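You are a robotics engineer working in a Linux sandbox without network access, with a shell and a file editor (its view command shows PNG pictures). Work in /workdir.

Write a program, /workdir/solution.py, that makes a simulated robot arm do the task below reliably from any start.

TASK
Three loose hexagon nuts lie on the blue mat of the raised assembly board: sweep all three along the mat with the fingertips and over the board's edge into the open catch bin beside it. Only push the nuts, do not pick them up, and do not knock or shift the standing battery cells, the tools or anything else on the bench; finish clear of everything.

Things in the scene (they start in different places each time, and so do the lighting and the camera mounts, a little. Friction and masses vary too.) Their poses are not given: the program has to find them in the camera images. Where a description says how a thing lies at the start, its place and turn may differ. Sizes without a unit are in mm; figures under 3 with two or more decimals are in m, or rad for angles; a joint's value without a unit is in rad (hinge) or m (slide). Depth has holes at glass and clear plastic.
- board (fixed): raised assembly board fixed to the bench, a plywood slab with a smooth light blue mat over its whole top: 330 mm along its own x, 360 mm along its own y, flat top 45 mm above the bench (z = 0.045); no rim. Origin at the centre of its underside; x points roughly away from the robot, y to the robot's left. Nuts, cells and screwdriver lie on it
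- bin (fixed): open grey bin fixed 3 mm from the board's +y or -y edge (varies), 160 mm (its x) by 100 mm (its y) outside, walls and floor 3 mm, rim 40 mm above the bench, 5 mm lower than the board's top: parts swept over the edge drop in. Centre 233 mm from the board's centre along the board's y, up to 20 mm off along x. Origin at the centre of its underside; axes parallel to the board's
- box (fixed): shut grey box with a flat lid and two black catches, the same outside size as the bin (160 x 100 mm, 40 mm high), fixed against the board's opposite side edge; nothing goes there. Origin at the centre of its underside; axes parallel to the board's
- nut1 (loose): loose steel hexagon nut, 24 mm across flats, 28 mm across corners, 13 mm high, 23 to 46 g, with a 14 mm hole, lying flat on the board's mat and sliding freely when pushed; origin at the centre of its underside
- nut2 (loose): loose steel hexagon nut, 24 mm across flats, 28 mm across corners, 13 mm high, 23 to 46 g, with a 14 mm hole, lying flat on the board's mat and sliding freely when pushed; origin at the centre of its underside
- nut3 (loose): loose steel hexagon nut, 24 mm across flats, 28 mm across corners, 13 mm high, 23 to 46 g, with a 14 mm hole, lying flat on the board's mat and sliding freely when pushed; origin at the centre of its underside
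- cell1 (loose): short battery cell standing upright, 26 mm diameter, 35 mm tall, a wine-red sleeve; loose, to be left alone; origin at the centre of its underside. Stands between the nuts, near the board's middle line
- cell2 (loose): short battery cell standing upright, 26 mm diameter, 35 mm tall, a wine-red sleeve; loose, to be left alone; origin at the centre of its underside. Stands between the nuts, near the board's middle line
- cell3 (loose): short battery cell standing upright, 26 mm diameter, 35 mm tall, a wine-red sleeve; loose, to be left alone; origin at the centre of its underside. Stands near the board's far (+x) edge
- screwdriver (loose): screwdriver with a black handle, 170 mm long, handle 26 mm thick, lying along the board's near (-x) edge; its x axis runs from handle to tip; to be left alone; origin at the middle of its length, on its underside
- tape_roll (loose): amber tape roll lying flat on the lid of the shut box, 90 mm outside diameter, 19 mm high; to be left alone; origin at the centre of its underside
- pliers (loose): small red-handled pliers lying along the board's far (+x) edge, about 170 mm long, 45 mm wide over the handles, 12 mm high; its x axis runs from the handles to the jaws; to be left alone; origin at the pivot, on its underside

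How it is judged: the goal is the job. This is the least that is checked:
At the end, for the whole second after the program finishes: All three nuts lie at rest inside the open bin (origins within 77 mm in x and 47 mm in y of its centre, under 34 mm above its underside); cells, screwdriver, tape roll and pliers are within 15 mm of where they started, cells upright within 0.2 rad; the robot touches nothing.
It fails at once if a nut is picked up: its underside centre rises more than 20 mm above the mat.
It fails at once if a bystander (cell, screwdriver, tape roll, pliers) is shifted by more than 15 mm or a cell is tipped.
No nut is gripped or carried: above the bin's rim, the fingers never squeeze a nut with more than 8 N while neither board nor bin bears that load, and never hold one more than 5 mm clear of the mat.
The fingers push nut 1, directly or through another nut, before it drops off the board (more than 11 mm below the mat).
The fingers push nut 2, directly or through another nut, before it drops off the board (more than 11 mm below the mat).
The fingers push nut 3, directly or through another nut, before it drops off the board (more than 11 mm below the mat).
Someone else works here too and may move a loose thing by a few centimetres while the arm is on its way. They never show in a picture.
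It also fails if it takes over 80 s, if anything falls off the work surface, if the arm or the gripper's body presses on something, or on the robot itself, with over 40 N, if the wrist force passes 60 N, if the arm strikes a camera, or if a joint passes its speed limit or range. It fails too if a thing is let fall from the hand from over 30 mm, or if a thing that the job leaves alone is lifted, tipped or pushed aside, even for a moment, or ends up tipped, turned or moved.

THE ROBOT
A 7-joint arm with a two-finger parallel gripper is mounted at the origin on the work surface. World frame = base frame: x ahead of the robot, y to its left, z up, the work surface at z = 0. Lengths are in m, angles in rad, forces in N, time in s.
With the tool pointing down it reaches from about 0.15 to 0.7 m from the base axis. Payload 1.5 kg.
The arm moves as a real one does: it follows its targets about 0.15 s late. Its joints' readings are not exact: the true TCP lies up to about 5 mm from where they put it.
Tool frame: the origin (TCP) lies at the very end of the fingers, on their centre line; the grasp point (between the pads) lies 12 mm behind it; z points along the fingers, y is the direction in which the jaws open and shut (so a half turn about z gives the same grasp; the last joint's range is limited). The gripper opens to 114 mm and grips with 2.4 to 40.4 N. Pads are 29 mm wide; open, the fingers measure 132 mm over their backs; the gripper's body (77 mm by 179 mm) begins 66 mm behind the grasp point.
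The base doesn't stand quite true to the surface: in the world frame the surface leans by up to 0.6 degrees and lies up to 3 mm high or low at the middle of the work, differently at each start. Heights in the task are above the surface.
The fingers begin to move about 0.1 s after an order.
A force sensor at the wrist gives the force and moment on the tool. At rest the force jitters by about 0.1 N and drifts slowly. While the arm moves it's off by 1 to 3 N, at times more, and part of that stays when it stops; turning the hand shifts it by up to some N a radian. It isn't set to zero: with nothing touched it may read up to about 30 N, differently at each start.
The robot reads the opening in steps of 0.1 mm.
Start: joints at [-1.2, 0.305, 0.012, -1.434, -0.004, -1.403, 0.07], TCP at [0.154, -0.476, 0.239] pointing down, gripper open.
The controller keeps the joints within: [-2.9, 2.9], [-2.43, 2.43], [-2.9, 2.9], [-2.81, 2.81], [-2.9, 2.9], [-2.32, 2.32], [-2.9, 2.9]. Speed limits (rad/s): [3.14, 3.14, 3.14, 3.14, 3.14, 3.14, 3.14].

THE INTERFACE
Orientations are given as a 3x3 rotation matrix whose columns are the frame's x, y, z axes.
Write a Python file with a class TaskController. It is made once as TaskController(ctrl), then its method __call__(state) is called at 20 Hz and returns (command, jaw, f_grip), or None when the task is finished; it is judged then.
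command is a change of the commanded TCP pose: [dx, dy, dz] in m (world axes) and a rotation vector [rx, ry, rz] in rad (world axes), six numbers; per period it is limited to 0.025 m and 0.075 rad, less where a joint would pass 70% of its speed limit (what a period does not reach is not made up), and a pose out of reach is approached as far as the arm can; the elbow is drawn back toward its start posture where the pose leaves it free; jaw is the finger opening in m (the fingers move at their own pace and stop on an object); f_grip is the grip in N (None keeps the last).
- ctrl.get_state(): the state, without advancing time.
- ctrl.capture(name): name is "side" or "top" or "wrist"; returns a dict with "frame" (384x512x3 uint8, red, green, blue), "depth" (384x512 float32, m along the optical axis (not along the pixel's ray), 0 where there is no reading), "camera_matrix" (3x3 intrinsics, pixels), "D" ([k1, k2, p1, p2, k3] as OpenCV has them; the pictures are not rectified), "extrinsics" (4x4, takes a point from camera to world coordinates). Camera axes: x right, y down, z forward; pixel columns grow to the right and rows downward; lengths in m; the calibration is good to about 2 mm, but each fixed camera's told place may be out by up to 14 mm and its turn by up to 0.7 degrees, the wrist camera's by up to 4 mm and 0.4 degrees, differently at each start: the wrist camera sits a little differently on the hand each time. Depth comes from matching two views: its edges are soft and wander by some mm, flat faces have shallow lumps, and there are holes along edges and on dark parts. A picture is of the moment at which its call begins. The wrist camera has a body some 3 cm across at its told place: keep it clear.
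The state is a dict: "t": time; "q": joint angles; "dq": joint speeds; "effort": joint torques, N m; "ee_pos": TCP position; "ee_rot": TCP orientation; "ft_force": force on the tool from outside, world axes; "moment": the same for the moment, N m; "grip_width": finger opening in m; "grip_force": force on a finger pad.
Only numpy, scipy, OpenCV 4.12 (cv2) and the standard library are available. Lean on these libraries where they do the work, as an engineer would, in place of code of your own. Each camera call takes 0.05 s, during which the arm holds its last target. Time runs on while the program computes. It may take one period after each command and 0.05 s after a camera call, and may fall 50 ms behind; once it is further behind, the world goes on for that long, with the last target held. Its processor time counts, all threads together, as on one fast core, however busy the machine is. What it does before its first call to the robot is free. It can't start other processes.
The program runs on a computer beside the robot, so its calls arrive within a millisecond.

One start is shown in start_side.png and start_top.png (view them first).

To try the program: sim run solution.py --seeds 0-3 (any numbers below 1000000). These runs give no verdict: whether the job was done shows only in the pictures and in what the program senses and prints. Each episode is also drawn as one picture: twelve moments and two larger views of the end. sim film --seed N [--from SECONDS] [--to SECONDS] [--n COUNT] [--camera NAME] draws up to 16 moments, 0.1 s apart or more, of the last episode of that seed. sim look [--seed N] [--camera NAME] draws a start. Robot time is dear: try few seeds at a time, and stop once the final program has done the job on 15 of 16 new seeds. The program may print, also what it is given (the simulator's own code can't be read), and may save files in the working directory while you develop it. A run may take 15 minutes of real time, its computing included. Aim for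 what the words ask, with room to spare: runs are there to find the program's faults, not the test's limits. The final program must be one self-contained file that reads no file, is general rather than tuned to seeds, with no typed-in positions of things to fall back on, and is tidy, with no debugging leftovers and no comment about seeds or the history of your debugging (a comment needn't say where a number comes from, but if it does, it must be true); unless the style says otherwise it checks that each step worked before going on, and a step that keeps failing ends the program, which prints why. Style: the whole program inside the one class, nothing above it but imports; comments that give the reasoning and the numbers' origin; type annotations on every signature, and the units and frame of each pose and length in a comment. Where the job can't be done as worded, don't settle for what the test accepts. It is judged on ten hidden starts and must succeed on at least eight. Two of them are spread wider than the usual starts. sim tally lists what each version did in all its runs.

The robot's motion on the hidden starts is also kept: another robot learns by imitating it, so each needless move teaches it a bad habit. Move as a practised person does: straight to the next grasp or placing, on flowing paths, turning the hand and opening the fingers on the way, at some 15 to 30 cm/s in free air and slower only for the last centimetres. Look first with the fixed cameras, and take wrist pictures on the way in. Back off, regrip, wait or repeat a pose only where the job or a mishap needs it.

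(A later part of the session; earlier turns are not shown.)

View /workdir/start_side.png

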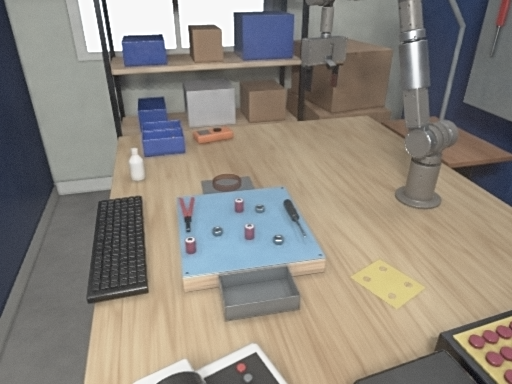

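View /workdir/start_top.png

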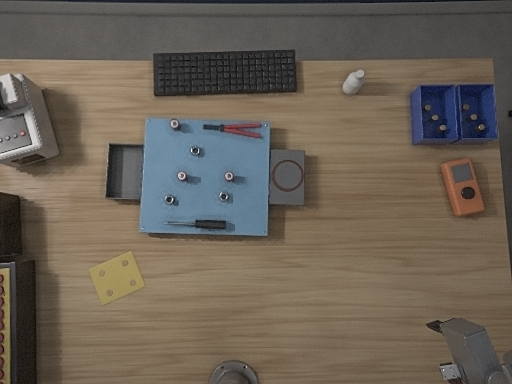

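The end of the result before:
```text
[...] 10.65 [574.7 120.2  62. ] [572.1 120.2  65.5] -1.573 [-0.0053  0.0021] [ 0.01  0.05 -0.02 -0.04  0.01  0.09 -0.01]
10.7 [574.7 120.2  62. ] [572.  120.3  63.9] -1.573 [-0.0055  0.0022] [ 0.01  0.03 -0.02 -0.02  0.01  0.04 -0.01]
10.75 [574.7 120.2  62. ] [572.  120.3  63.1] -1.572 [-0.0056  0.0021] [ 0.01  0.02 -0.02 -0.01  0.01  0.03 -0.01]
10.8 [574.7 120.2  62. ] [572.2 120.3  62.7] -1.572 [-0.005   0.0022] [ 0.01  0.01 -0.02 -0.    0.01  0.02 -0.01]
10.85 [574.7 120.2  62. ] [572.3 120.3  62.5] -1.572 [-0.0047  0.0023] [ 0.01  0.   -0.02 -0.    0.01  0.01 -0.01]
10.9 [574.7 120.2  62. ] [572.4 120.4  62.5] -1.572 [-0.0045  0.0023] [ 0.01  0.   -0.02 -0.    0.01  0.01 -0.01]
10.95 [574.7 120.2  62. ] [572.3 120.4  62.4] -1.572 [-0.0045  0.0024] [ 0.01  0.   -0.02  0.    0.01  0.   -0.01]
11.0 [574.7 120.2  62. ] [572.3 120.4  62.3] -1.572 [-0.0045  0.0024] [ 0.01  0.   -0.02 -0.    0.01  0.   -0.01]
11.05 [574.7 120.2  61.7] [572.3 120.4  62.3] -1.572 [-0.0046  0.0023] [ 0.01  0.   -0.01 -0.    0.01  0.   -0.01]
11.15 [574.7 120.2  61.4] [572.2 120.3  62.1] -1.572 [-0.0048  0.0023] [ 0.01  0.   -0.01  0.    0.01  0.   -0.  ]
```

```bash
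cd /workdir; cat > solution.py <<'E'
from typing import Any, Generator, Iterator, NamedTuple, Optional

import cv2
import numpy as np
from scipy import ndimage
from scipy.interpolate import BSpline
from scipy.optimize import linear_sum_assignment
from scipy.spatial.distance import cdist
from scipy.spatial.transform import Rotation


class TaskController:
    """Sweeps three nuts off the board into the bin, one stroke each.

    The fingertips, held a little apart, form a shallow fork too narrow to take a nut. The hand
    pushes along its own x axis, so the wrist camera watches both the nut and the way ahead.
    The top camera draws the map; the wrist camera ties it to the arm and keeps it up to date.

    Lengths are in m, angles in rad, times in s and forces in N throughout. Frames:
      world  the robot's base frame.
      tool   origin at the TCP, x towards the wrist camera, z along the fingers.
      map    origin at the centre of the mat's top; u points to the bin, v across, h up.
      pose   (world x, world y, h of the TCP, world yaw of tool x), the tool pointing down.
    """

    class Stroke(NamedTuple):
        """One planned push."""
        path: np.ndarray  # (n, 2) centre of the nut, map frame, m
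        heading: np.ndarray  # (n,) direction of the push, map frame, rad
        run_in: float  # how far short of the nut the fingers come down, m
        clearance: float  # least gap of nut and fingers to anything else, m
        cost: float  # in m of path length

    # Sizes from the task, m; heights are h in the map frame.
    COUNT = 3  # nuts, and also cells
    MAT_Z = 0.045  # nominal height of the mat above the bench
    HALF_U, HALF_V = 0.180, 0.165  # half sizes of the board
    BIN_U, BIN_HALF_U, BIN_HALF_V = 0.233, 0.047, 0.077  # bin's centre and inner half sizes
    RIM_H, FLOOR_H = -0.005, -0.042
    NUT_R, NUT_H = 0.014, 0.013
    CELL_R, CELL_H = 0.013, 0.035

    # The fork, m.
    JAW = 0.012  # narrower than a nut's 14 mm side, so a nut seats but cannot wedge
    GRIP = 5.0  # N; nothing is ever gripped
    FINGER_FRONT = 0.012  # tool x of the fingers' front face, measured in the wrist depth
    SEAT = 0.024  # tool x of a pushed nut's centre: the front face plus half of 24 mm
    PUSH_H = 0.006  # about mid-nut, as joint friction lets the height wander by 3 mm
    TRAVEL_H = 0.062  # 27 mm above the cells
    LOOK_H = 0.130  # from here the wrist camera sees about half the board
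    END_U = 0.208  # map u of the seat at a stroke's end: the fingers have passed the bin's wall
    RUN_INS = (0.030, 0.012)  # with room behind the nut, and without
    GOOD_GAP, LEAST_GAP = 0.022, 0.003  # clearance sought, and the least accepted

    # Motion.
    PERIOD = 0.05  # s
    LAG = 0.145  # s, the arm's measured delay
    GAIN = 0.12  # share of the tracking error corrected per period; well damped at this lag
    AIR_SPEED, LAND_SPEED, PUSH_SPEED, EDGE_SPEED = 0.28, 0.15, 0.13, 0.08  # m/s
    TURN_SPEED = 1.2  # rad/s, under the command limit of 1.5
    ACCELERATION = 0.8  # m/s^2
    REACH = 0.735  # m from the base axis, tool down at the mat's height
    WRIST_TURN = 2.55  # rad between tool x and the TCP's bearing; leaves joint 7 a margin
    BUMP = 14.0  # N; a nut slides at under 1 N and motion upsets the sensor by up to about 6 N
    MAX_MISHAPS = 4  # failed tries in a row before giving up
    DEADLINE = 72.0  # s, leaves time to lift clear within the 80 s allowed

    # The map's grid: rows run along v, columns along u.
    PITCH = 0.002  # m
    CORNER = np.array([-0.300, -0.220])  # map (u, v) of the first cell, m
    SIZE = (301, 221)  # columns, rows

    def __init__(self, ctrl: Any) -> None:
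        self.ctrl = ctrl
        self.u, self.v = np.meshgrid(*[c + self.PITCH * np.arange(n)
                                       for c, n in zip(self.CORNER, self.SIZE)])  # map, m
        self.on_board = (abs(self.u) < self.HALF_U) & (abs(self.v) < self.HALF_V)
        self.rays: dict[str, np.ndarray] = {}  # per camera, each pixel's ray at unit depth

        self.top_frame = np.eye(4)  # map to world, as the top camera has it
        self.frame = np.eye(4)  # map to world, as the arm has it
        self.mount = np.zeros(3)  # correction of the wrist camera's place, tool frame, m
        self.mat_blue = 0.0  # the mat's blueness in the top camera
        self.bin_v = 0.0  # map v of the bin's centre, m
        self.things: dict[str, list[np.ndarray]] = {"nut": [], "cell": []}  # map (u, v), m
        self.landmarks: dict[str, np.ndarray] = {}  # the same as first seen from the top
        self.ties = 0  # how many landmarks tie the map to the arm
        self.tools = np.zeros(self.u.shape, bool)  # grid cells under any other obstacle
        self.drops: list[float] = []  # map v at which each nut went over the edge, m

        self.times = np.zeros(1)  # s, of the poses in the path being followed
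        self.poses = np.zeros((1, 4))
        self.sent = np.zeros(4)  # last target: world x, y, z in m and yaw in rad
        self.history: list[np.ndarray] = []  # recent targets, each preceded by its time
        self.mat_row = np.array([0.0, 0.0, self.MAT_Z])  # mat's world z = row . (x, y, 1)
        self.rest_force = np.zeros(3)  # what the wrist sensor reads in free air, world, N
        self.next_picture = np.inf  # s
        self.commands = self._run()

    def __call__(self, state: dict) -> Optional[tuple[np.ndarray, float, float]]:
        command = next(self.commands, None)
        return None if command is None else (command, self.JAW, self.GRIP)

    # ------------------------------------------------------------------ the job

    def _run(self) -> Iterator[np.ndarray]:
        """The whole job, as one command per period."""
        state = self.ctrl.get_state()
        self.sent = np.r_[state["ee_pos"], self._yaw(state["ee_rot"])]
        self.history = [np.r_[state["t"], self.sent]]
        self.poses = (self.sent - [0, 0, self.MAT_Z, 0])[None]
        self.rest_force = np.array(state["ft_force"])
        try:
            self._calibrate_wrist()
            self._draw_map()
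            yield from self._sweep_all()
            print("Done: all three nuts were swept into the bin.")
        except RuntimeError as reason:
            print(f"Stopped with {len(self.drops)} of {self.COUNT} nuts in the bin: {reason}.")
        pose = self._pose_at(self._now())
        if pose[2] < self.TRAVEL_H:
            yield from self._travel(np.r_[pose[:2], self.TRAVEL_H, pose[3]])

    def _sweep_all(self) -> Iterator[np.ndarray]:
        """Sweeps nut after nut, trying again after a mishap."""
        mishaps = 0
        while len(self.drops) < self.COUNT:
            if not self.things["nut"]:
                yield from self._look_around(np.zeros(2))
            index, stroke = self._choose_stroke()
            mishap = yield from self._sweep(index, stroke)
            if mishap is None:
                mishaps = 0
                if len(self.drops) < self.COUNT:
                    self._update_from_top(self._shoot("top"))
                continue
            print(f"Trying again at {self._now():.1f} s: {mishap}.")
            mishaps += 1
            if mishaps > self.MAX_MISHAPS or self._now() > self.DEADLINE:
                raise RuntimeError(f"{mishap}, and trying again did not help")

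    def _sweep(self, index: int, stroke: Stroke) -> Generator[np.ndarray, None, Optional[str]]:
        """Flies in behind one nut and pushes it over the edge. Returns the mishap, if any."""
        nuts = self.things["nut"]
        aim = self._to_world(stroke.path[0])  # where the path expects the nut, world, m
        low_time, touch_time = self._route(stroke)
        planned_start = stroke.path[0]
        seen_time, unseen = -np.inf, 0
        self.next_picture = self._now() + 2 * self.PERIOD
        while self._now() < self.times[-1] + self.PERIOD:
            state = self.ctrl.get_state()
            now = state["t"]
            if now > self.DEADLINE:
                return "time ran out"
            if np.linalg.norm(state["ft_force"] - self.rest_force) > self.BUMP:
                return "the fingers bumped into something"
            if low_time <= now < touch_time and now - seen_time > 0.7:
                yield from self._look_around(nuts[index])
                return "the nut was not in sight on the way down"

            # Each picture holds the arm for a period, so none is taken with nothing to see:
            # far from the nut, or once it is going over the edge.
            tcp = self._to_map(state["ee_pos"][:2])
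            seat = self._to_map((state["ee_pos"] + self.SEAT * state["ee_rot"][:, 0])[:2])
            pushing = now > touch_time + self.LAG
            if now >= self.next_picture:
                if pushing:
                    nuts[index] = seat
                found, visible = self._update_from_wrist(self._shoot("wrist"))
                if pushing:
                    unseen = 0 if index in found else unseen + 1
                    aside = self._to_world(nuts[index]) - self._to_world(seat)
                    if abs(aside @ state["ee_rot"][:2, 1]) > self.NUT_R:
                        return "the nut slipped off the fingers"
                    if unseen > 1:
                        yield from self._look_around(seat)
                        return "the nut was lost from sight"
                elif index in found:
                    seen_time = now
                    if np.linalg.norm(nuts[index] - planned_start) > 0.008:
                        return "the nut has been moved"
                    # Small errors of the map only bend the path, by the time the hand is low.
                    if now < touch_time - 0.2:
                        stroke = stroke._replace(path=stroke.path + nuts[index] - stroke.path[0])
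                        shift = self._to_world(nuts[index]) - aim
                        self._bend(shift, max(low_time - now, 0.25))
                        aim = aim + shift
                elif self.ties and visible[self._cell_of(nuts[index])]:
                    yield from self._look_around(nuts[index])
                    return "the nut was not where it had been"
                if self._is_blocked(index, stroke, seat if pushing else None):
                    return "something is in the way"
                self.next_picture = now + (0.29 if pushing else 0.19)
            if pushing and seat[0] > self.HALF_U - 0.035:
                self.next_picture = np.inf
            elif now < touch_time and np.linalg.norm(tcp - nuts[index]) > (0.09 if self.ties else 0.22):
                self.next_picture = max(self.next_picture, now + 2.5 * self.PERIOD)
            yield self._step()

        # The camera now hangs over the bin, and the nut fell some tenths of a second ago.
        self.next_picture = np.inf
        view = self._shoot("wrist")
        if self._count_in_bin(view) > len(self.drops):
            nuts.pop(index)
            self.drops.append(float(stroke.path[-1, 1]))
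            return None
        nuts.pop(index)
        view = yield from self._look_around(np.array([self.HALF_U, stroke.path[-1, 1]]))
        if self._count_in_bin(view) > len(self.drops):
            self.drops.append(float(stroke.path[-1, 1]))
            return None
        return "the nut did not arrive in the bin"

    def _look_around(self, spot: np.ndarray) -> Generator[np.ndarray, None, dict]:
        """After a mishap: rises to hold the wrist camera over a spot (map, m) and looks."""
        yaw = self._pose_at(self._now())[3]
        back = 0.04 * np.array([np.cos(yaw), np.sin(yaw)])  # keeps the fingers out of the way
        yield from self._travel(np.r_[self._to_world(spot) - back, self.LOOK_H, yaw])
        view = self._shoot("wrist")
        found, visible = self._update_from_wrist(view)
        if self.ties:
            nuts = self.things["nut"]
            nuts[:] = [n for i, n in enumerate(nuts) if i in found or not visible[self._cell_of(n)]]
        return view

    # ------------------------------------------------------------------ planning

    def _choose_stroke(self) -> tuple[int, Stroke]:
        """Takes the nut nearest the bin that has a roomy way out, or else the roomiest."""
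        nuts = self.things["nut"]
        if not nuts:
            raise RuntimeError("no further nut can be found on the mat")
        best: Optional[tuple[int, TaskController.Stroke]] = None
        for index in np.argsort([-nut[0] for nut in nuts]):
            stroke = self._plan_stroke(int(index))
            if best is None or stroke.clearance > best[1].clearance:
                best = int(index), stroke
            if stroke.clearance > self.GOOD_GAP / 2:
                break
        if best[1].clearance < self.LEAST_GAP:
            raise RuntimeError("no nut can be pushed to the bin without touching something else")
        return best

    def _plan_stroke(self, index: int) -> Stroke:
        """Picks the best of a family of cubic Bezier curves from a nut to the bin's mouth."""
        start = self.things["nut"][index]
        first, last, lane, lead, tail = (axis.ravel() for axis in np.meshgrid(
            np.radians([0, 8, -8, 17, -17, 28, -28, 42, -42, 60, -60, 80, -80]),  # first heading
            np.radians([0, 14, -14, 28, -28]),  # last heading
            np.linspace(-0.045, 0.045, 7),  # from the bin's middle; 18 mm spare at the walls
            [0.25, 0.45, 0.65], [0.2, 0.35]))  # handles, as shares of the chord
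        end = np.c_[np.full_like(lane, self.END_U), self.bin_v + lane]
        chord = np.linalg.norm(end - start, axis=1)
        control = np.stack([np.broadcast_to(start, end.shape),
                            start + (lead * chord)[:, None] * self._direction(first),
                            end - (tail * chord)[:, None] * self._direction(last), end], axis=1)
        bezier = BSpline([0] * 4 + [1] * 4, np.eye(4), 3)
        along = np.linspace(0, 1, 24)
        path = (bezier(along) @ control).astype(np.float32)
        slope = (bezier(along, 1) @ control).astype(np.float32)
        heading = np.arctan2(slope[..., 1], slope[..., 0])
        step = np.linalg.norm(np.diff(path, axis=1), axis=2)
        curvature = abs(np.diff(heading, axis=1)) / step

        room = self._room(index)
        long_gap, short_gap = (self._landing_gap(room, start, first, r) for r in self.RUN_INS)
        roomy = long_gap > np.minimum(short_gap, self.GOOD_GAP / 2) - self.PITCH
        gap = np.minimum(self._stroke_gap(room, path, heading), np.where(roomy, long_gap, short_gap))

        # Ruled out: bends that would lose the nut, leaving the mat beside the bin's mouth, and
        # poses beyond the arm's reach or its last joint's range.
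        at_edge = path[..., 0] > self.HALF_U - self.NUT_R
        astray = np.where(at_edge, abs(path[..., 1] - self.bin_v) > self.BIN_HALF_V - 0.018,
                          abs(path[..., 1]) > self.HALF_V - self.NUT_R)
        tcp = self._to_world(path - self.SEAT * self._direction(heading))
        turn = heading + self._yaw(self.frame) - np.arctan2(tcp[..., 1], tcp[..., 0])
        barred = ((curvature.max(axis=1) > 1 / 0.035) | astray[:, 2:].any(axis=1)
                  | (np.hypot(tcp[..., 0], tcp[..., 1]).max(axis=1) > self.REACH)
                  | (abs(turn).max(axis=1) > self.WRIST_TURN))
        gap = np.where(barred, -self.NUT_R, gap)

        # Room counts most; then short, straight, and dropping clear of the nuts already in.
        cost = (step.sum(axis=1) + 1500 * np.maximum(self.GOOD_GAP - gap, 0) ** 2
                + 0.003 * (curvature ** 2 * step).sum(axis=1) + 8 * lane ** 2 + 0.01 * ~roomy)
        for drop in self.drops:
            cost += 1.5 * np.maximum(2 * self.NUT_R - abs(end[:, 1] - drop), 0)
        k = int(np.argmin(cost))
        return self.Stroke(path[k].astype(float), heading[k].astype(float),
                           self.RUN_INS[0 if roomy[k] else 1], float(gap[k]), float(cost[k]))

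    def _room(self, index: int) -> np.ndarray:
        """Grid of the distance (m) to the nearest thing other than the given nut."""
        others = self.things["cell"] + [n for i, n in enumerate(self.things["nut"]) if i != index]
        taken = self.tools | self._discs(others, self.NUT_R)
        return self.PITCH * cv2.distanceTransform((~taken).astype(np.uint8), cv2.DIST_L2, 5)

    def _finger_gap(self, room: np.ndarray, seat: np.ndarray, heading: np.ndarray) -> np.ndarray:
        """Gap (m) round the fingers with their seat and heading as given in the map frame."""
        # Up to a cell's height the fork is 29 by 36 mm, which four 13 mm circles cover.
        ahead = self._direction(heading)
        left = ahead[..., ::-1] * np.float32([-1, 1])
        return np.min([room[self._cell_of(seat + (x - self.SEAT) * ahead + y * left)]
                       for x in (-0.005, 0.005) for y in (-0.009, 0.009)], axis=0) - 0.013

    def _stroke_gap(self, room: np.ndarray, path: np.ndarray, heading: np.ndarray) -> np.ndarray:
        """Least gap (m) round nut and fingers along each path (map frame)."""
        nut = room[self._cell_of(path)] - self.NUT_R
        # A nut that starts close to something need only not get closer.
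        nut = np.where(nut >= nut[..., :1], np.maximum(nut, self.GOOD_GAP), nut)
        return np.minimum(nut, self._finger_gap(room, path, heading)).min(axis=-1)

    def _landing_gap(self, room: np.ndarray, nut: np.ndarray, heading: np.ndarray,
                     run_in: float) -> np.ndarray:
        """Gap (m) round the fingers where they come down behind a nut (map frame)."""
        return self._finger_gap(room, nut - run_in * self._direction(heading), heading)

    def _is_blocked(self, index: int, stroke: Stroke, seat: Optional[np.ndarray]) -> bool:
        """Whether the rest of a stroke has lost its room; seat (map, m) is given once pushing."""
        room = self._room(index)
        done = 0 if seat is None else int(np.argmin(np.linalg.norm(stroke.path - seat, axis=1)))
        gap = self._stroke_gap(room, stroke.path[done:], stroke.heading[done:])
        if seat is None:
            gap = min(gap, self._landing_gap(room, stroke.path[0], stroke.heading[0], stroke.run_in))
        return bool(gap < min(0.006, stroke.clearance - 0.003))

    # ------------------------------------------------------------------ motion

    def _route(self, stroke: Stroke) -> tuple[float, float]:
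        """Sets one flowing path: over the cells, down behind the nut and through the stroke.

        Returns the times (s) at which the target is nearly down and at which it meets the nut.
        """
        yaw = stroke.heading + self._yaw(self.frame)
        tcp = self._to_world(stroke.path) - self.SEAT * self._direction(yaw)
        push = np.c_[tcp, np.full(len(yaw), self.PUSH_H), yaw]
        landing = push[0] - np.r_[stroke.run_in * self._direction(yaw[0]), 0, 0]
        # The first approach comes in high, for a wide view that ties the map to the arm.
        above = np.r_[landing[:2], self.TRAVEL_H if self.ties else self.LOOK_H, landing[3]]
        flight = self._flight(above)
        if not self.ties:
            flight.append(np.r_[landing[:2], self.TRAVEL_H, landing[3]])
        push_speed = np.where(stroke.path[:, 0] > self.HALF_U - 0.01, self.EDGE_SPEED, self.PUSH_SPEED)
        push_speed[0] = self.EDGE_SPEED
        speed = np.r_[[self.AIR_SPEED] * (len(flight) - 1), self.LAND_SPEED, self.PUSH_SPEED, push_speed]
        self._set_path(np.vstack([flight, landing, push]), speed)
        low = np.flatnonzero(self.poses[:, 2] > 0.02)[-1]
        touch = low + np.argmin(np.linalg.norm(self.poses[low:, :2] - tcp[0], axis=1))
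        return float(self.times[low]), float(self.times[touch])

    def _flight(self, goal: np.ndarray) -> list[np.ndarray]:
        """Control poses from the present target, in its stride, over everything to a goal pose."""
        pose, velocity = self._pose_at(self._now()), self._velocity()
        control = [pose]
        if np.linalg.norm(velocity[:3]) > 0.02:
            # Twice the braking distance, since the curve turns well short of a control point.
            pose = pose + velocity * np.linalg.norm(velocity[:3]) / self.ACCELERATION
            pose[2] = max(pose[2], self.PUSH_H)
            control.append(pose)
        if pose[2] < self.TRAVEL_H - 0.01:
            pose = np.r_[pose[:2], self.TRAVEL_H, pose[3]]
            control.append(pose)
        # Extra points keep the rounding of the corners within 5 cm of them.
        span = np.linalg.norm(goal[:2] - pose[:2])
        if span > 0.2:
            control += [pose + share * (goal - pose) for share in (0.1 / span, 1 - 0.1 / span)]
        return control + [goal]

    def _travel(self, goal: np.ndarray) -> Iterator[np.ndarray]:
        """Moves through free air to a pose and lets the arm arrive."""
        self.next_picture = np.inf
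        control = np.array(self._flight(goal))
        self._set_path(control, np.full(len(control), self.AIR_SPEED))
        while self._now() < self.times[-1] + self.LAG:
            yield self._step()

    def _set_path(self, control: np.ndarray, speed: np.ndarray) -> None:
        """Times a quadratic B-spline over control poses, each with its speed limit (m/s)."""
        scale = np.array([1, 1, 1, 0.1])  # a radian of yaw counts as 0.1 m of path
        points = np.c_[control * scale, speed]
        if len(points) < 3:
            points = np.linspace(points[0], points[-1], 3)
        spans = len(points) - 2
        knots = np.r_[0, 0, np.arange(spans + 1), spans, spans]
        dense = BSpline(knots, points, 2)(np.linspace(0, spans, 40 * spans))
        arc = np.r_[0, np.cumsum(np.linalg.norm(np.diff(dense[:, :4], axis=0), axis=1) + 1e-9)]
        even = np.linspace(0, arc[-1], int(arc[-1] / 0.001) + 4)
        dense = np.column_stack([np.interp(even, arc, column) for column in dense.T])
        tangent = np.gradient(dense[:, :4], even, axis=0)
        bend = ndimage.gaussian_filter1d(np.gradient(tangent, even, axis=0), 3, axis=0)
        square = np.min([(dense[:, 4] / (np.linalg.norm(tangent[:, :3], axis=1) + 1e-6)) ** 2,
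                         (self.TURN_SPEED * scale[3] / (abs(tangent[:, 3]) + 1e-6)) ** 2,
                         self.ACCELERATION / (np.linalg.norm(bend, axis=1) + 1e-6)], axis=0)
        square[0], square[-1] = np.sum((self._velocity() * scale) ** 2), 0
        # Speed squared may change by 2 a per metre, going forwards and going backwards.
        ramp = 2 * self.ACCELERATION * even
        square = np.minimum.accumulate(square - ramp) + ramp
        square = np.minimum.accumulate((square + ramp)[::-1])[::-1] - ramp
        pace = np.sqrt(np.maximum(square, 1e-6))
        self.times = self._now() + np.r_[0, np.cumsum(2 * np.diff(even) / (pace[1:] + pace[:-1]))]
        self.poses = dense[:, :4] / scale

    def _bend(self, shift: np.ndarray, duration: float) -> None:
        """Eases a shift (world x, y, m) into the rest of the path over a duration (s)."""
        share = np.clip((self.times - self._now()) / duration, 0, 1)
        self.poses[:, :2] += np.outer(share ** 2 * (3 - 2 * share), shift)

    def _step(self) -> np.ndarray:
        """The command that follows the path for one period."""
        state = self.ctrl.get_state()
        now = state["t"]
        # Leading by half a period before a picture spreads its pause evenly on both sides.
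        lead = 1.5 if now + self.PERIOD >= self.next_picture else 1.0
        target = self._pose_at(now + lead * self.PERIOD)
        if target[2] > self.CELL_H + 0.01:
            self.rest_force += 0.3 * (state["ft_force"] - self.rest_force)
        if self.ties:
            h_row = np.linalg.inv(self.frame)[2]
            self.mat_row += 0.3 * (-h_row[[0, 1, 3]] / h_row[2] - self.mat_row)
        target[2] += self.mat_row @ np.r_[target[:2], 1]

        # The arm should now be where it was sent one lag ago; what is missing is fed back.
        past = np.array(self.history)
        due = np.array([np.interp(now - self.LAG, past[:, 0], column) for column in past[:, 1:].T])
        upright = Rotation.from_euler("xz", [np.pi, due[3]])
        error = np.r_[due[:3] - state["ee_pos"],
                      (upright * Rotation.from_matrix(state["ee_rot"]).inv()).as_rotvec()]
        if np.linalg.norm(error[:3]) > 0.04:
            self.sent[:3] -= error[:3]
            self.history = [np.r_[now, self.sent]]
            error[:3] = 0
        move = target - self.sent
        # Stay inside the command limits (0.025 m, 0.075 rad), leaving room for the feedback.
        move /= max(1.0, np.linalg.norm(move[:3]) / 0.024, abs(move[3]) / 0.072)
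        self.history = self.history[-12:] + [np.r_[now + 1e-6, self.sent],
                                             np.r_[now + self.PERIOD, self.sent + move]]
        self.sent = self.sent + move
        return np.r_[move[:3], 0, 0, move[3]] + self.GAIN * error

    def _now(self) -> float:
        """The time, s."""
        return self.ctrl.get_state()["t"]

    def _pose_at(self, time: float) -> np.ndarray:
        """The path's pose at a time (s)."""
        return np.array([np.interp(time, self.times, column) for column in self.poses.T])

    def _velocity(self) -> np.ndarray:
        """The present rate of change of the path's pose, m/s and rad/s."""
        now = self._now()
        return (self._pose_at(now + 0.01) - self._pose_at(now)) / 0.01

    # ------------------------------------------------------------------ top camera

    def _draw_map(self) -> None:
        """Finds the board, the bin and what lies on the mat."""
        view = self._shoot("top")
        points = self._points(view, np.eye(4))
        blue = self._blueness(view["frame"])
        valid = view["depth"] > 0
        bench = self._fit_plane(points[::6, ::6][(valid & (abs(points[..., 2]) < 0.03))[::6, ::6]])
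        height = points[..., 2] - points[..., :2] @ bench[:2] - bench[2]
        raised = cv2.medianBlur((valid & (abs(height - self.MAT_Z) < 0.012)).astype(np.uint8), 5)
        # The board is the broadest thing at its height. Sampling its colour there makes the
        # threshold follow the light: the grey bin and box are about 0.19 less blue than the mat.
        depth_inside = cv2.distanceTransform(self._fill(raised), cv2.DIST_L2, 3)
        core = depth_inside > 0.6 * depth_inside.max()
        if not core.any():
            raise RuntimeError("the board cannot be seen")
        self.mat_blue = float(np.median(blue[core]))
        labels, _ = ndimage.label(blue > self.mat_blue - 0.09)
        mat = labels == np.bincount(labels[core]).argmax()
        plane = self._fit_plane(points[mat & valid][::4])

        # The outline comes from colour, whose edges do not wander as those of depth do.
        camera = view["pose"][:3, 3]
        rays = view["rays"][mat] @ view["pose"][:3, :3].T
        normal = np.r_[-plane[:2], 1]
        outline = camera + rays * ((plane[2] - normal @ camera) / (rays @ normal))[:, None]
        centre, sides, degrees = cv2.minAreaRect(outline[:, :2].astype(np.float32))
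        if not np.allclose(sorted(sides), [2 * self.HALF_V, 2 * self.HALF_U], atol=0.025):
            raise RuntimeError("the blue patch in view is not the board's size")
        yaw = np.radians((degrees + 45) % 90 - 45)  # the board's x points away from the robot

        # Of the two grey things beside the board, the bin is the one that is low inside.
        mouth = (abs(self.u - self.BIN_U) < 0.03) & (abs(self.v) < 0.045)
        frames = [self._make_frame(np.array(centre), yaw + side * np.pi / 2, plane) for side in (1, -1)]
        reliefs = [self._flatten(self._heights(view, f), view, f, self.RIM_H) for f in frames]
        levels = [np.nanmedian(relief[mouth]) for relief in reliefs]
        side = int(np.argmin(levels))
        if not levels[side] < levels[1 - side] - 0.015:
            raise RuntimeError("the open bin cannot be told from the shut box")
        self.top_frame, self.frame = frames[side], frames[side].copy()
        # Its two end walls show as ridges, 157 mm apart.
        band = np.nan_to_num(reliefs[side][:, mouth.any(axis=0)], nan=self.FLOOR_H)
        ridge = ndimage.gaussian_filter1d(band.mean(axis=1), 1.5)
        offsets = np.arange(-0.035, 0.035, 0.001)
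        walls = sum(np.interp(offsets + wall, self.v[:, 0], ridge) for wall in (-0.0785, 0.0785))
        self.bin_v = float(offsets[np.argmax(walls)])

        self.tools = self._update_from_top(view)
        self.landmarks = {kind: np.reshape(spots, (-1, 2)) for kind, spots in self.things.items()}

    def _update_from_top(self, view: dict) -> np.ndarray:
        """Notes new or moved nuts and cells. Returns the grid cells under other things."""
        frame = self.top_frame
        heights = self._heights(view, frame)
        relief = self._flatten(heights, view, frame, self.NUT_H)
        colour = cv2.GaussianBlur(self._flatten(view["frame"], view, frame, self.NUT_H), (0, 0), 1.5)
        arm = cv2.medianBlur((~(relief < 0.05)).astype(np.uint8), 5)
        clear = cv2.dilate(arm, self._ring(0, 0.012)) == 0
        inside = clear & (abs(self.u) < self.HALF_U - 0.010) & (abs(self.v) < self.HALF_V - 0.008)
        # Nuts hardly show in this camera's depth, but unlike shadows they are less blue than
        # the mat. Nuts and cells are such spots with bare mat all round.
        foreign = np.clip((self.mat_blue - self._blueness(colour)) / 0.1, 0, 1) * inside
        score = self._share(foreign, 0, 0.013) - cv2.dilate(foreign, self._ring(0.024, 0.026))
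        score[self._share(clear, 0, 0.026) < 0.99] = 0
        tall = self._share(np.nan_to_num(relief), 0, 0.009) > 0.018
        spots = self._peaks(score, foreign, 0.2)
        nuts = [s for s in spots if not tall[self._cell_of(s)]]
        # A cell's spot is centred about 22 mm up, so it is displaced away from the camera.
        camera = (np.linalg.inv(frame) @ view["pose"])[:3, 3]
        cells = [s + (camera[:2] - s) * (0.022 - self.NUT_H) / camera[2]
                 for s in spots if tall[self._cell_of(s)]]
        self._merge("nut", nuts, 0.012)
        self._merge("cell", cells, 0.012)
        grey = colour.mean(axis=2)
        other = (foreign > 0.5) | (grey < 0.55 * np.median(grey[inside]))
        return other & inside & ~self._discs(spots, 0.026)

    # ------------------------------------------------------------------ wrist camera

    def _calibrate_wrist(self) -> None:
        """Finds the wrist camera's true place on the hand from the open fingertips."""
        state = self.ctrl.get_state()
        view = self._shoot("wrist")
        hand = self._hand(state)
        told = (np.linalg.inv(hand) @ view["pose"])[:3, 3]
        # The picture laid onto the plane of the fingertips: columns are tool x, rows tool y.
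        pitch = 0.00025
        xs, ys = np.arange(-0.02, 0.025, pitch), np.arange(-0.08, 0.08, pitch)
        grey = cv2.cvtColor(view["frame"], cv2.COLOR_RGB2GRAY).astype(np.float32)
        tips = self._resample(grey, view, hand, np.array([xs[0], ys[0], 0]), pitch, (len(xs), len(ys)))
        across = ndimage.gaussian_filter1d(tips[:, abs(xs) < 0.006].mean(axis=1), 2, order=1)
        pads, fronts = [], []
        for side in (-1, 1):
            # The dark fingers stand out against the bench at the pad's face and at their front.
            near = abs(ys - side * state["grip_width"] / 2) < 0.008
            pads.append(ys[near][np.argmin(side * across[near])])
            finger = abs(ys - pads[-1] - side * 0.0055) < 0.0015
            along = ndimage.gaussian_filter1d(tips[finger].mean(axis=0), 2, order=1)
            fronts.append(xs[np.argmax(along)])
        # Their known spacing gives the camera's distance, their middle its sideways place.
        scale = state["grip_width"] / (pads[1] - pads[0])
        seen = np.array([np.mean(fronts), np.mean(pads), 0])
        mount = np.array([self.FINGER_FRONT, 0, 0]) + scale * (told - seen) - told
        if abs(mount).max() < 0.006:  # the told place is good to 4 mm and 0.4 degrees
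            self.mount = mount

    def _update_from_wrist(self, view: dict) -> tuple[set[int], np.ndarray]:
        """Refreshes the mat's plane and the map.

        Returns the indices of the nuts seen, and the grid cells where a nut could not be missed.
        """
        self._level(view)
        heights = self._heights(view, self.frame)
        spots, visible = self._find_things(view, heights)
        shift = self._tie(spots)
        if not self.ties:
            return set(), visible
        if shift.any():
            spots, visible = self._find_things(view, heights)
        found = self._merge("nut", spots["nut"], 0)
        self._merge("cell", spots["cell"], 0)

        # Bare mat clears the tools' grid; raised patches that are no nut or cell mark it.
        self.tools &= ~(abs(self._flatten(heights, view, self.frame, 0)) < 0.003)
        known = self.things["nut"] + self.things["cell"]
        labels, count = ndimage.label(heights[::2, ::2] > 0.006)
        rows, columns = np.nonzero(labels)
        camera = np.linalg.inv(self.frame) @ view["pose"]
        points = view["rays"][2 * rows, 2 * columns] * view["depth"][2 * rows, 2 * columns, None]
        cells = self._cell_of(points @ camera[:2, :3].T + camera[:2, 3])
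        patch = labels[rows, columns]
        owned = self._discs(known, 0.020)
        size = np.bincount(patch, minlength=count + 1)
        other = (size > 15) & (np.bincount(patch, owned[cells], count + 1) < 0.5 * size)
        self.tools[cells[0][other[patch]], cells[1][other[patch]]] = True
        self.tools &= ~owned
        return found, visible

    def _level(self, view: dict) -> None:
        """Refits the mat's plane, if enough of the mat is in a wrist picture."""
        coarse = {**view, "rays": view["rays"][::6, ::6], "depth": view["depth"][::6, ::6]}
        u, v, h = np.moveaxis(self._points(coarse, self.frame), 2, 0)
        mat = (coarse["depth"] > 0) & (abs(u) < self.HALF_U - 0.01) & (abs(v) < self.HALF_V - 0.01)
        mat &= abs(h) < (0.005 if self.ties else 0.03)
        if mat.sum() > 500 and min(u[mat].std(), v[mat].std()) > 0.02:
            plane = self._fit_plane(self._points(coarse, np.eye(4))[mat])
            self.frame = self._make_frame(self.frame[:2, 3], self._yaw(self.frame), plane)

    def _find_things(self, view: dict, heights: np.ndarray) -> tuple[dict, np.ndarray]:
        """Nuts and cells (map, m) in a wrist picture, and where a nut would be in full view."""
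        relief = self._flatten(heights, view, self.frame, self.NUT_H)
        top = (relief > 0.006) & (relief < 0.018)
        # A nut's top is a ring with a hole inside and nothing of its height outside.
        score = (self._share(top, 0.008, 0.012) - self._share(top, 0.017, 0.021)
                 - 0.5 * self._share(top, 0, 0.004))
        nuts = self._peaks(score * self.on_board, top, 0.6)
        visible = self._share(relief < 0.018, 0, 0.016) > 0.93
        top = abs(self._flatten(heights, view, self.frame, self.CELL_H) - self.CELL_H) < 0.005
        score = self._share(top, 0, 0.012) - self._share(top, 0.017, 0.021)
        return {"nut": nuts, "cell": self._peaks(score, top, 0.7)}, visible

    def _tie(self, spots: dict) -> np.ndarray:
        """Moves the map so that the top camera's landmarks lie where the wrist camera sees them.

        The top camera's told pose can displace the map by 30 mm. Landmarks must agree on the
        shift, so one that has been moved is outvoted. Returns the shift (map frame, m).
        """
        pairs = np.vstack([(np.reshape(spots[kind], (-1, 1, 2)) - marks).reshape(-1, 2)
                           for kind, marks in self.landmarks.items()])
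        pairs = pairs[np.linalg.norm(pairs, axis=1) < (0.008 if self.ties else 0.042)]
        agree = cdist(pairs, pairs) < 0.006
        votes = agree.sum(axis=1)
        if votes.max(initial=0) <= max(self.ties, 1):
            return np.zeros(2)
        self.ties = int(votes.max())
        shift = pairs[agree[votes.argmax()]].mean(axis=0)
        self.frame[:3, 3] += self.frame[:3, :2] @ shift
        return shift

    def _count_in_bin(self, view: dict) -> int:
        """How many nuts a wrist picture shows in the bin, by the volume standing on its floor."""
        relief = self._flatten(self._heights(view, self.frame), view, self.frame,
                               self.FLOOR_H + self.NUT_H) - self.FLOOR_H
        inside = ((abs(self.u - self.BIN_U) < self.BIN_HALF_U - 0.004)
                  & (abs(self.v - self.bin_v) < self.BIN_HALF_V - 0.008))
        volume = relief[inside & (relief > 0.006) & (relief < 0.034)].sum() * self.PITCH ** 2
        return int(volume / 4.5e-6 + 0.5)

    # ------------------------------------------------------------------ shared helpers

    def _merge(self, kind: str, spots: list[np.ndarray], slack: float) -> set[int]:
        """Matches sightings (map, m) to known things, moving those out by more than slack (m)."""
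        known = self.things[kind]
        distance = cdist(np.reshape(spots, (-1, 2)), np.reshape(known, (-1, 2)))
        limit = 0.08  # things are moved by a few centimetres at most
        matches = {i: j for i, j in zip(*linear_sum_assignment(np.minimum(distance, limit)))
                   if distance[i, j] < limit}
        for i, spot in enumerate(spots):
            if i in matches:
                if distance[i, matches[i]] >= slack:
                    known[matches[i]] = spot
            elif len(known) < self.COUNT - (len(self.drops) if kind == "nut" else 0):
                known.append(spot)
        return set(matches.values())

    def _shoot(self, name: str) -> dict:
        """Takes a picture and adds its pixels' rays and its pose (camera to world)."""
        state = self.ctrl.get_state()
        view = dict(self.ctrl.capture(name))
        view["D"] = np.asarray(view["D"], float)
        if name not in self.rays:
            rows, columns = view["depth"].shape
            pixels = np.dstack(np.meshgrid(np.arange(columns), np.arange(rows))).astype(np.float32)
            flat = cv2.undistortPoints(pixels.reshape(-1, 1, 2), view["camera_matrix"], view["D"])
            self.rays[name] = np.dstack([flat.reshape(rows, columns, 2),
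                                         np.ones((rows, columns), np.float32)])
        view["rays"], view["pose"] = self.rays[name], np.array(view["extrinsics"], float)
        if name == "wrist":
            view["pose"][:3, 3] += state["ee_rot"] @ self.mount
            view["depth"] = np.where(self._hand_mask(view, state), np.float32(0), view["depth"])
        return view

    def _hand_mask(self, view: dict, state: dict) -> np.ndarray:
        """The pixels of a wrist picture that show the hand itself."""
        to_camera = np.linalg.inv(view["pose"]) @ self._hand(state)
        mask = np.zeros(view["depth"].shape, np.uint8)
        inner = state["grip_width"] / 2
        for side in (-1, 1):
            # Each finger thickens from 9 mm at its tip to 15 mm at 70 mm up (tool frame, m).
            corners = np.array([[x, side * (inner + y), z, 1]
                                for x in (-0.0145, self.FINGER_FRONT)
                                for y, z in ((0, 0), (0.009, 0), (0, -0.07), (0.015, -0.07))])
            pixels, _ = cv2.projectPoints(corners @ to_camera[:3].T, np.zeros(3), np.zeros(3),
                                          view["camera_matrix"], view["D"])
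            cv2.fillConvexPoly(mask, cv2.convexHull(pixels.round().astype(np.int32)), 1)
        # The gripper's body is nearer than 0.115 m; the widening covers soft depth edges.
        mask[(view["depth"] > 0) & (view["depth"] < 0.115)] = 1
        return cv2.dilate(mask, np.ones((11, 11), np.uint8)) > 0

    @staticmethod
    def _points(view: dict, frame: np.ndarray) -> np.ndarray:
        """Each pixel's point (m) in a frame (given as frame to world)."""
        camera = (np.linalg.inv(frame) @ view["pose"]).astype(np.float32)
        return cv2.transform(view["rays"] * view["depth"][..., None], camera[:3])

    @staticmethod
    def _heights(view: dict, frame: np.ndarray) -> np.ndarray:
        """Each pixel's height (m) in a frame (given as frame to world); NaN where unknown."""
        row = (np.linalg.inv(frame) @ view["pose"])[2].astype(np.float32)
        heights = cv2.transform(view["rays"], row[None, :3]) * view["depth"] + row[3]
        return np.where(view["depth"] > 0, heights, np.float32(np.nan))

    def _flatten(self, image: np.ndarray, view: dict, frame: np.ndarray, h: float) -> np.ndarray:
        """An image laid onto the map's grid, true to place for things at height h (m)."""
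        return self._resample(image, view, frame, np.r_[self.CORNER, h], self.PITCH, self.SIZE)

    @staticmethod
    def _resample(image: np.ndarray, view: dict, frame: np.ndarray, corner: np.ndarray,
                  pitch: float, size: tuple[int, int]) -> np.ndarray:
        """An image sampled on a grid parallel to a frame's xy plane; corner and pitch in m."""
        grid = np.array([[pitch, 0, corner[0]], [0, pitch, corner[1]], [0, 0, corner[2]], [0, 0, 1]])
        to_camera = (np.linalg.inv(view["pose"]) @ frame @ grid)[:3]
        maps = cv2.initUndistortRectifyMap(view["camera_matrix"], view["D"],
                                           np.linalg.inv(to_camera), np.eye(3), size, cv2.CV_32FC1)
        # Heights must not be blended: one unknown pixel would spoil its neighbours.
        blend = cv2.INTER_NEAREST if np.isnan(image).any() else cv2.INTER_LINEAR
        return cv2.remap(image.astype(np.float32), *maps, blend, borderValue=(np.nan,) * 3)

    def _peaks(self, score: np.ndarray, weight: np.ndarray, least: float) -> list[np.ndarray]:
        """Centres (map, m) of the weight round each peak of a score grid, best first."""
        score, spots = score.copy(), []
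        while score.max() > least and len(spots) < 2 * self.COUNT:
            peak = np.unravel_index(score.argmax(), score.shape)
            spot = np.array([self.u[peak], self.v[peak]])
            near = np.nonzero(self._discs([spot], 0.018))
            spots.append(np.average([self.u[near], self.v[near]], axis=1, weights=weight[near]))
            score[self._discs([spot], 0.022)] = 0
        return spots

    def _ring(self, inner: float, outer: float) -> np.ndarray:
        """A ring-shaped kernel on the grid; radii in m."""
        steps = self.PITCH * np.arange(-int(outer / self.PITCH), int(outer / self.PITCH) + 1)
        radius = np.hypot(*np.meshgrid(steps, steps))
        return ((radius >= inner) & (radius <= outer)).astype(np.uint8)

    def _share(self, grid: np.ndarray, inner: float, outer: float) -> np.ndarray:
        """A grid's mean over a ring round each cell; radii in m."""
        ring = self._ring(inner, outer)
        return cv2.filter2D(grid.astype(np.float32), -1, ring / np.float32(ring.sum()))

    def _discs(self, centres: list[np.ndarray], radius: float) -> np.ndarray:
        """The grid cells within a radius (m) of any of the centres (map, m)."""
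        mask = np.zeros(self.u.shape, np.uint8)
        for centre in centres:
            row, column = self._cell_of(centre)
            cv2.circle(mask, (int(column), int(row)), round(radius / self.PITCH), 1, -1)
        return mask > 0

    def _cell_of(self, points: np.ndarray) -> tuple[np.ndarray, np.ndarray]:
        """Grid rows and columns of points (map, m)."""
        return tuple(np.clip(((points[..., k] - float(self.CORNER[k])) / self.PITCH + 0.5).astype(int),
                             0, self.SIZE[k] - 1) for k in (1, 0))

    def _to_world(self, points: np.ndarray) -> np.ndarray:
        """World (x, y) of map (u, v), m."""
        return points @ self.frame[:2, :2].T + self.frame[:2, 3]

    def _to_map(self, points: np.ndarray) -> np.ndarray:
        """Map (u, v) of world (x, y), m."""
        return (points - self.frame[:2, 3]) @ self.frame[:2, :2]

    @staticmethod
    def _make_frame(centre: np.ndarray, yaw: float, plane: np.ndarray) -> np.ndarray:
        """Map to world for a centre (world x, y, m), a yaw (rad) and the mat's plane."""
        frame = np.eye(4)
        frame[:3, :3] = Rotation.from_euler("z", yaw).as_matrix()
        frame[:2, 3] = centre
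        frame[2] += plane @ frame[[0, 1, 3]]  # a shear, as the mat leans by a degree at most
        return frame

    @staticmethod
    def _fit_plane(points: np.ndarray) -> np.ndarray:
        """(a, b, c) of z = a x + b y + c through most of the points (world, m)."""
        if len(points) < 100:
            raise RuntimeError("a camera gives too little depth")
        design = np.c_[points[:, :2], np.ones(len(points))].astype(float)
        plane = np.array([0, 0, np.median(points[:, 2])])
        for _ in range(4):
            miss = abs(design @ plane - points[:, 2])
            keep = miss <= 3 * np.median(miss)
            plane = np.linalg.lstsq(design[keep], points[keep, 2], rcond=None)[0]
        return plane

    @staticmethod
    def _fill(mask: np.ndarray) -> np.ndarray:
        """A mask with its holes filled."""
        return ndimage.binary_fill_holes(mask).astype(np.uint8)

    @staticmethod
    def _blueness(image: np.ndarray) -> np.ndarray:
        """Blue against red, which shade leaves much the same."""
        red, blue = image[..., 0].astype(np.float32), image[..., 2].astype(np.float32)
        return np.nan_to_num((blue - red) / (blue + red + 1))

    @staticmethod
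    def _hand(state: dict) -> np.ndarray:
        """Tool to world."""
        return np.block([[state["ee_rot"], np.reshape(state["ee_pos"], (3, 1))], [np.eye(4)[3]]])

    @staticmethod
    def _yaw(frame: np.ndarray) -> float:
        """World yaw (rad) of a frame's x axis."""
        return float(np.arctan2(frame[1, 0], frame[0, 0]))

    @staticmethod
    def _direction(angle: np.ndarray) -> np.ndarray:
        """Unit vectors at angles (rad)."""
        return np.stack([np.cos(angle), np.sin(angle)], axis=-1)
E
cat > off.py <<'E'
import pickle,glob,time,numpy as np,cv2
from solution import TaskController as T
cv2.setNumThreads(1)
np.set_printoptions(precision=4,suppress=True,linewidth=200)
class C:
    def set(s,*c): s.c={x['name']:x for x in c};s.st=c[0]['st']
    def get_state(s): return s.st
    def capture(s,n): return s.c[n]
def draw(t,strokes=()):
    im=np.full(t.u.shape+(3,),60,np.uint8);im[t.on_board]=(170,140,100);im[t.tools]=0
    im=cv2.resize(im,None,fx=2,fy=2,interpolation=cv2.INTER_NEAREST)
    px=lambda p:tuple(int(x) for x in (np.array(p)-t.CORNER)*1000)
    cv2.rectangle(im,px([.186,t.bin_v-.077]),px([.28,t.bin_v+.077]),(255,255,255))
    for p in t.things['nut']: cv2.circle(im,px(p),14,(255,255,255),2)
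    for p in t.things['cell']: cv2.circle(im,px(p),13,(0,0,200),-1)
    for s in strokes:
        for p,h in zip(s.path,s.heading): cv2.circle(im,px(p),2,(0,255,255),-1);cv2.circle(im,px(p-.024*t._direction(h)),1,(0,255,0),-1)
    return im
if __name__=='__main__':
  ims=[]
  for f in sorted(glob.glob('ex_*.pkl')):
    log,pics=pickle.load(open(f,'rb'));c=C();t=T(c);c.set(pics[0],pics[1])
    t0=time.time();t._calibrate_wrist();t1=time.time();t._draw_map();print(t.mount,t1-t0,time.time()-t1,t.frame[:3,3],t.bin_v,t.things)
    t0=time.time();S=[t._plan_stroke(i) for i in range(3)];print((time.time()-t0)/3,[s[2:] for s in S]);ims.append(draw(t,S))
    for p in pics[3:]:
        c.set(p);t0=time.time()
        if p['name']=='top': t._update_from_top(t._shoot('top'));print('top',time.time()-t0,t.things);continue
        v=t._shoot('wrist');fo,vis=t._update_from_wrist(v);print(round(p['st']['t'],2),round(time.time()-t0,3),t.ties,t.frame[:3,3],fo,[int(vis[t._cell_of(n)]) for n in t.things['nut']],(np.ravel(t.things['nut']+t.things['cell'])*1000).round(0))
    ims.append(draw(t,[t._plan_stroke(i) for i in range(3)]))
  cv2.imwrite('m.png',np.vstack([np.hstack(ims[:2]),np.hstack(ims[2:])]))
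E
OMP_NUM_THREADS=1 python3 off.py
```

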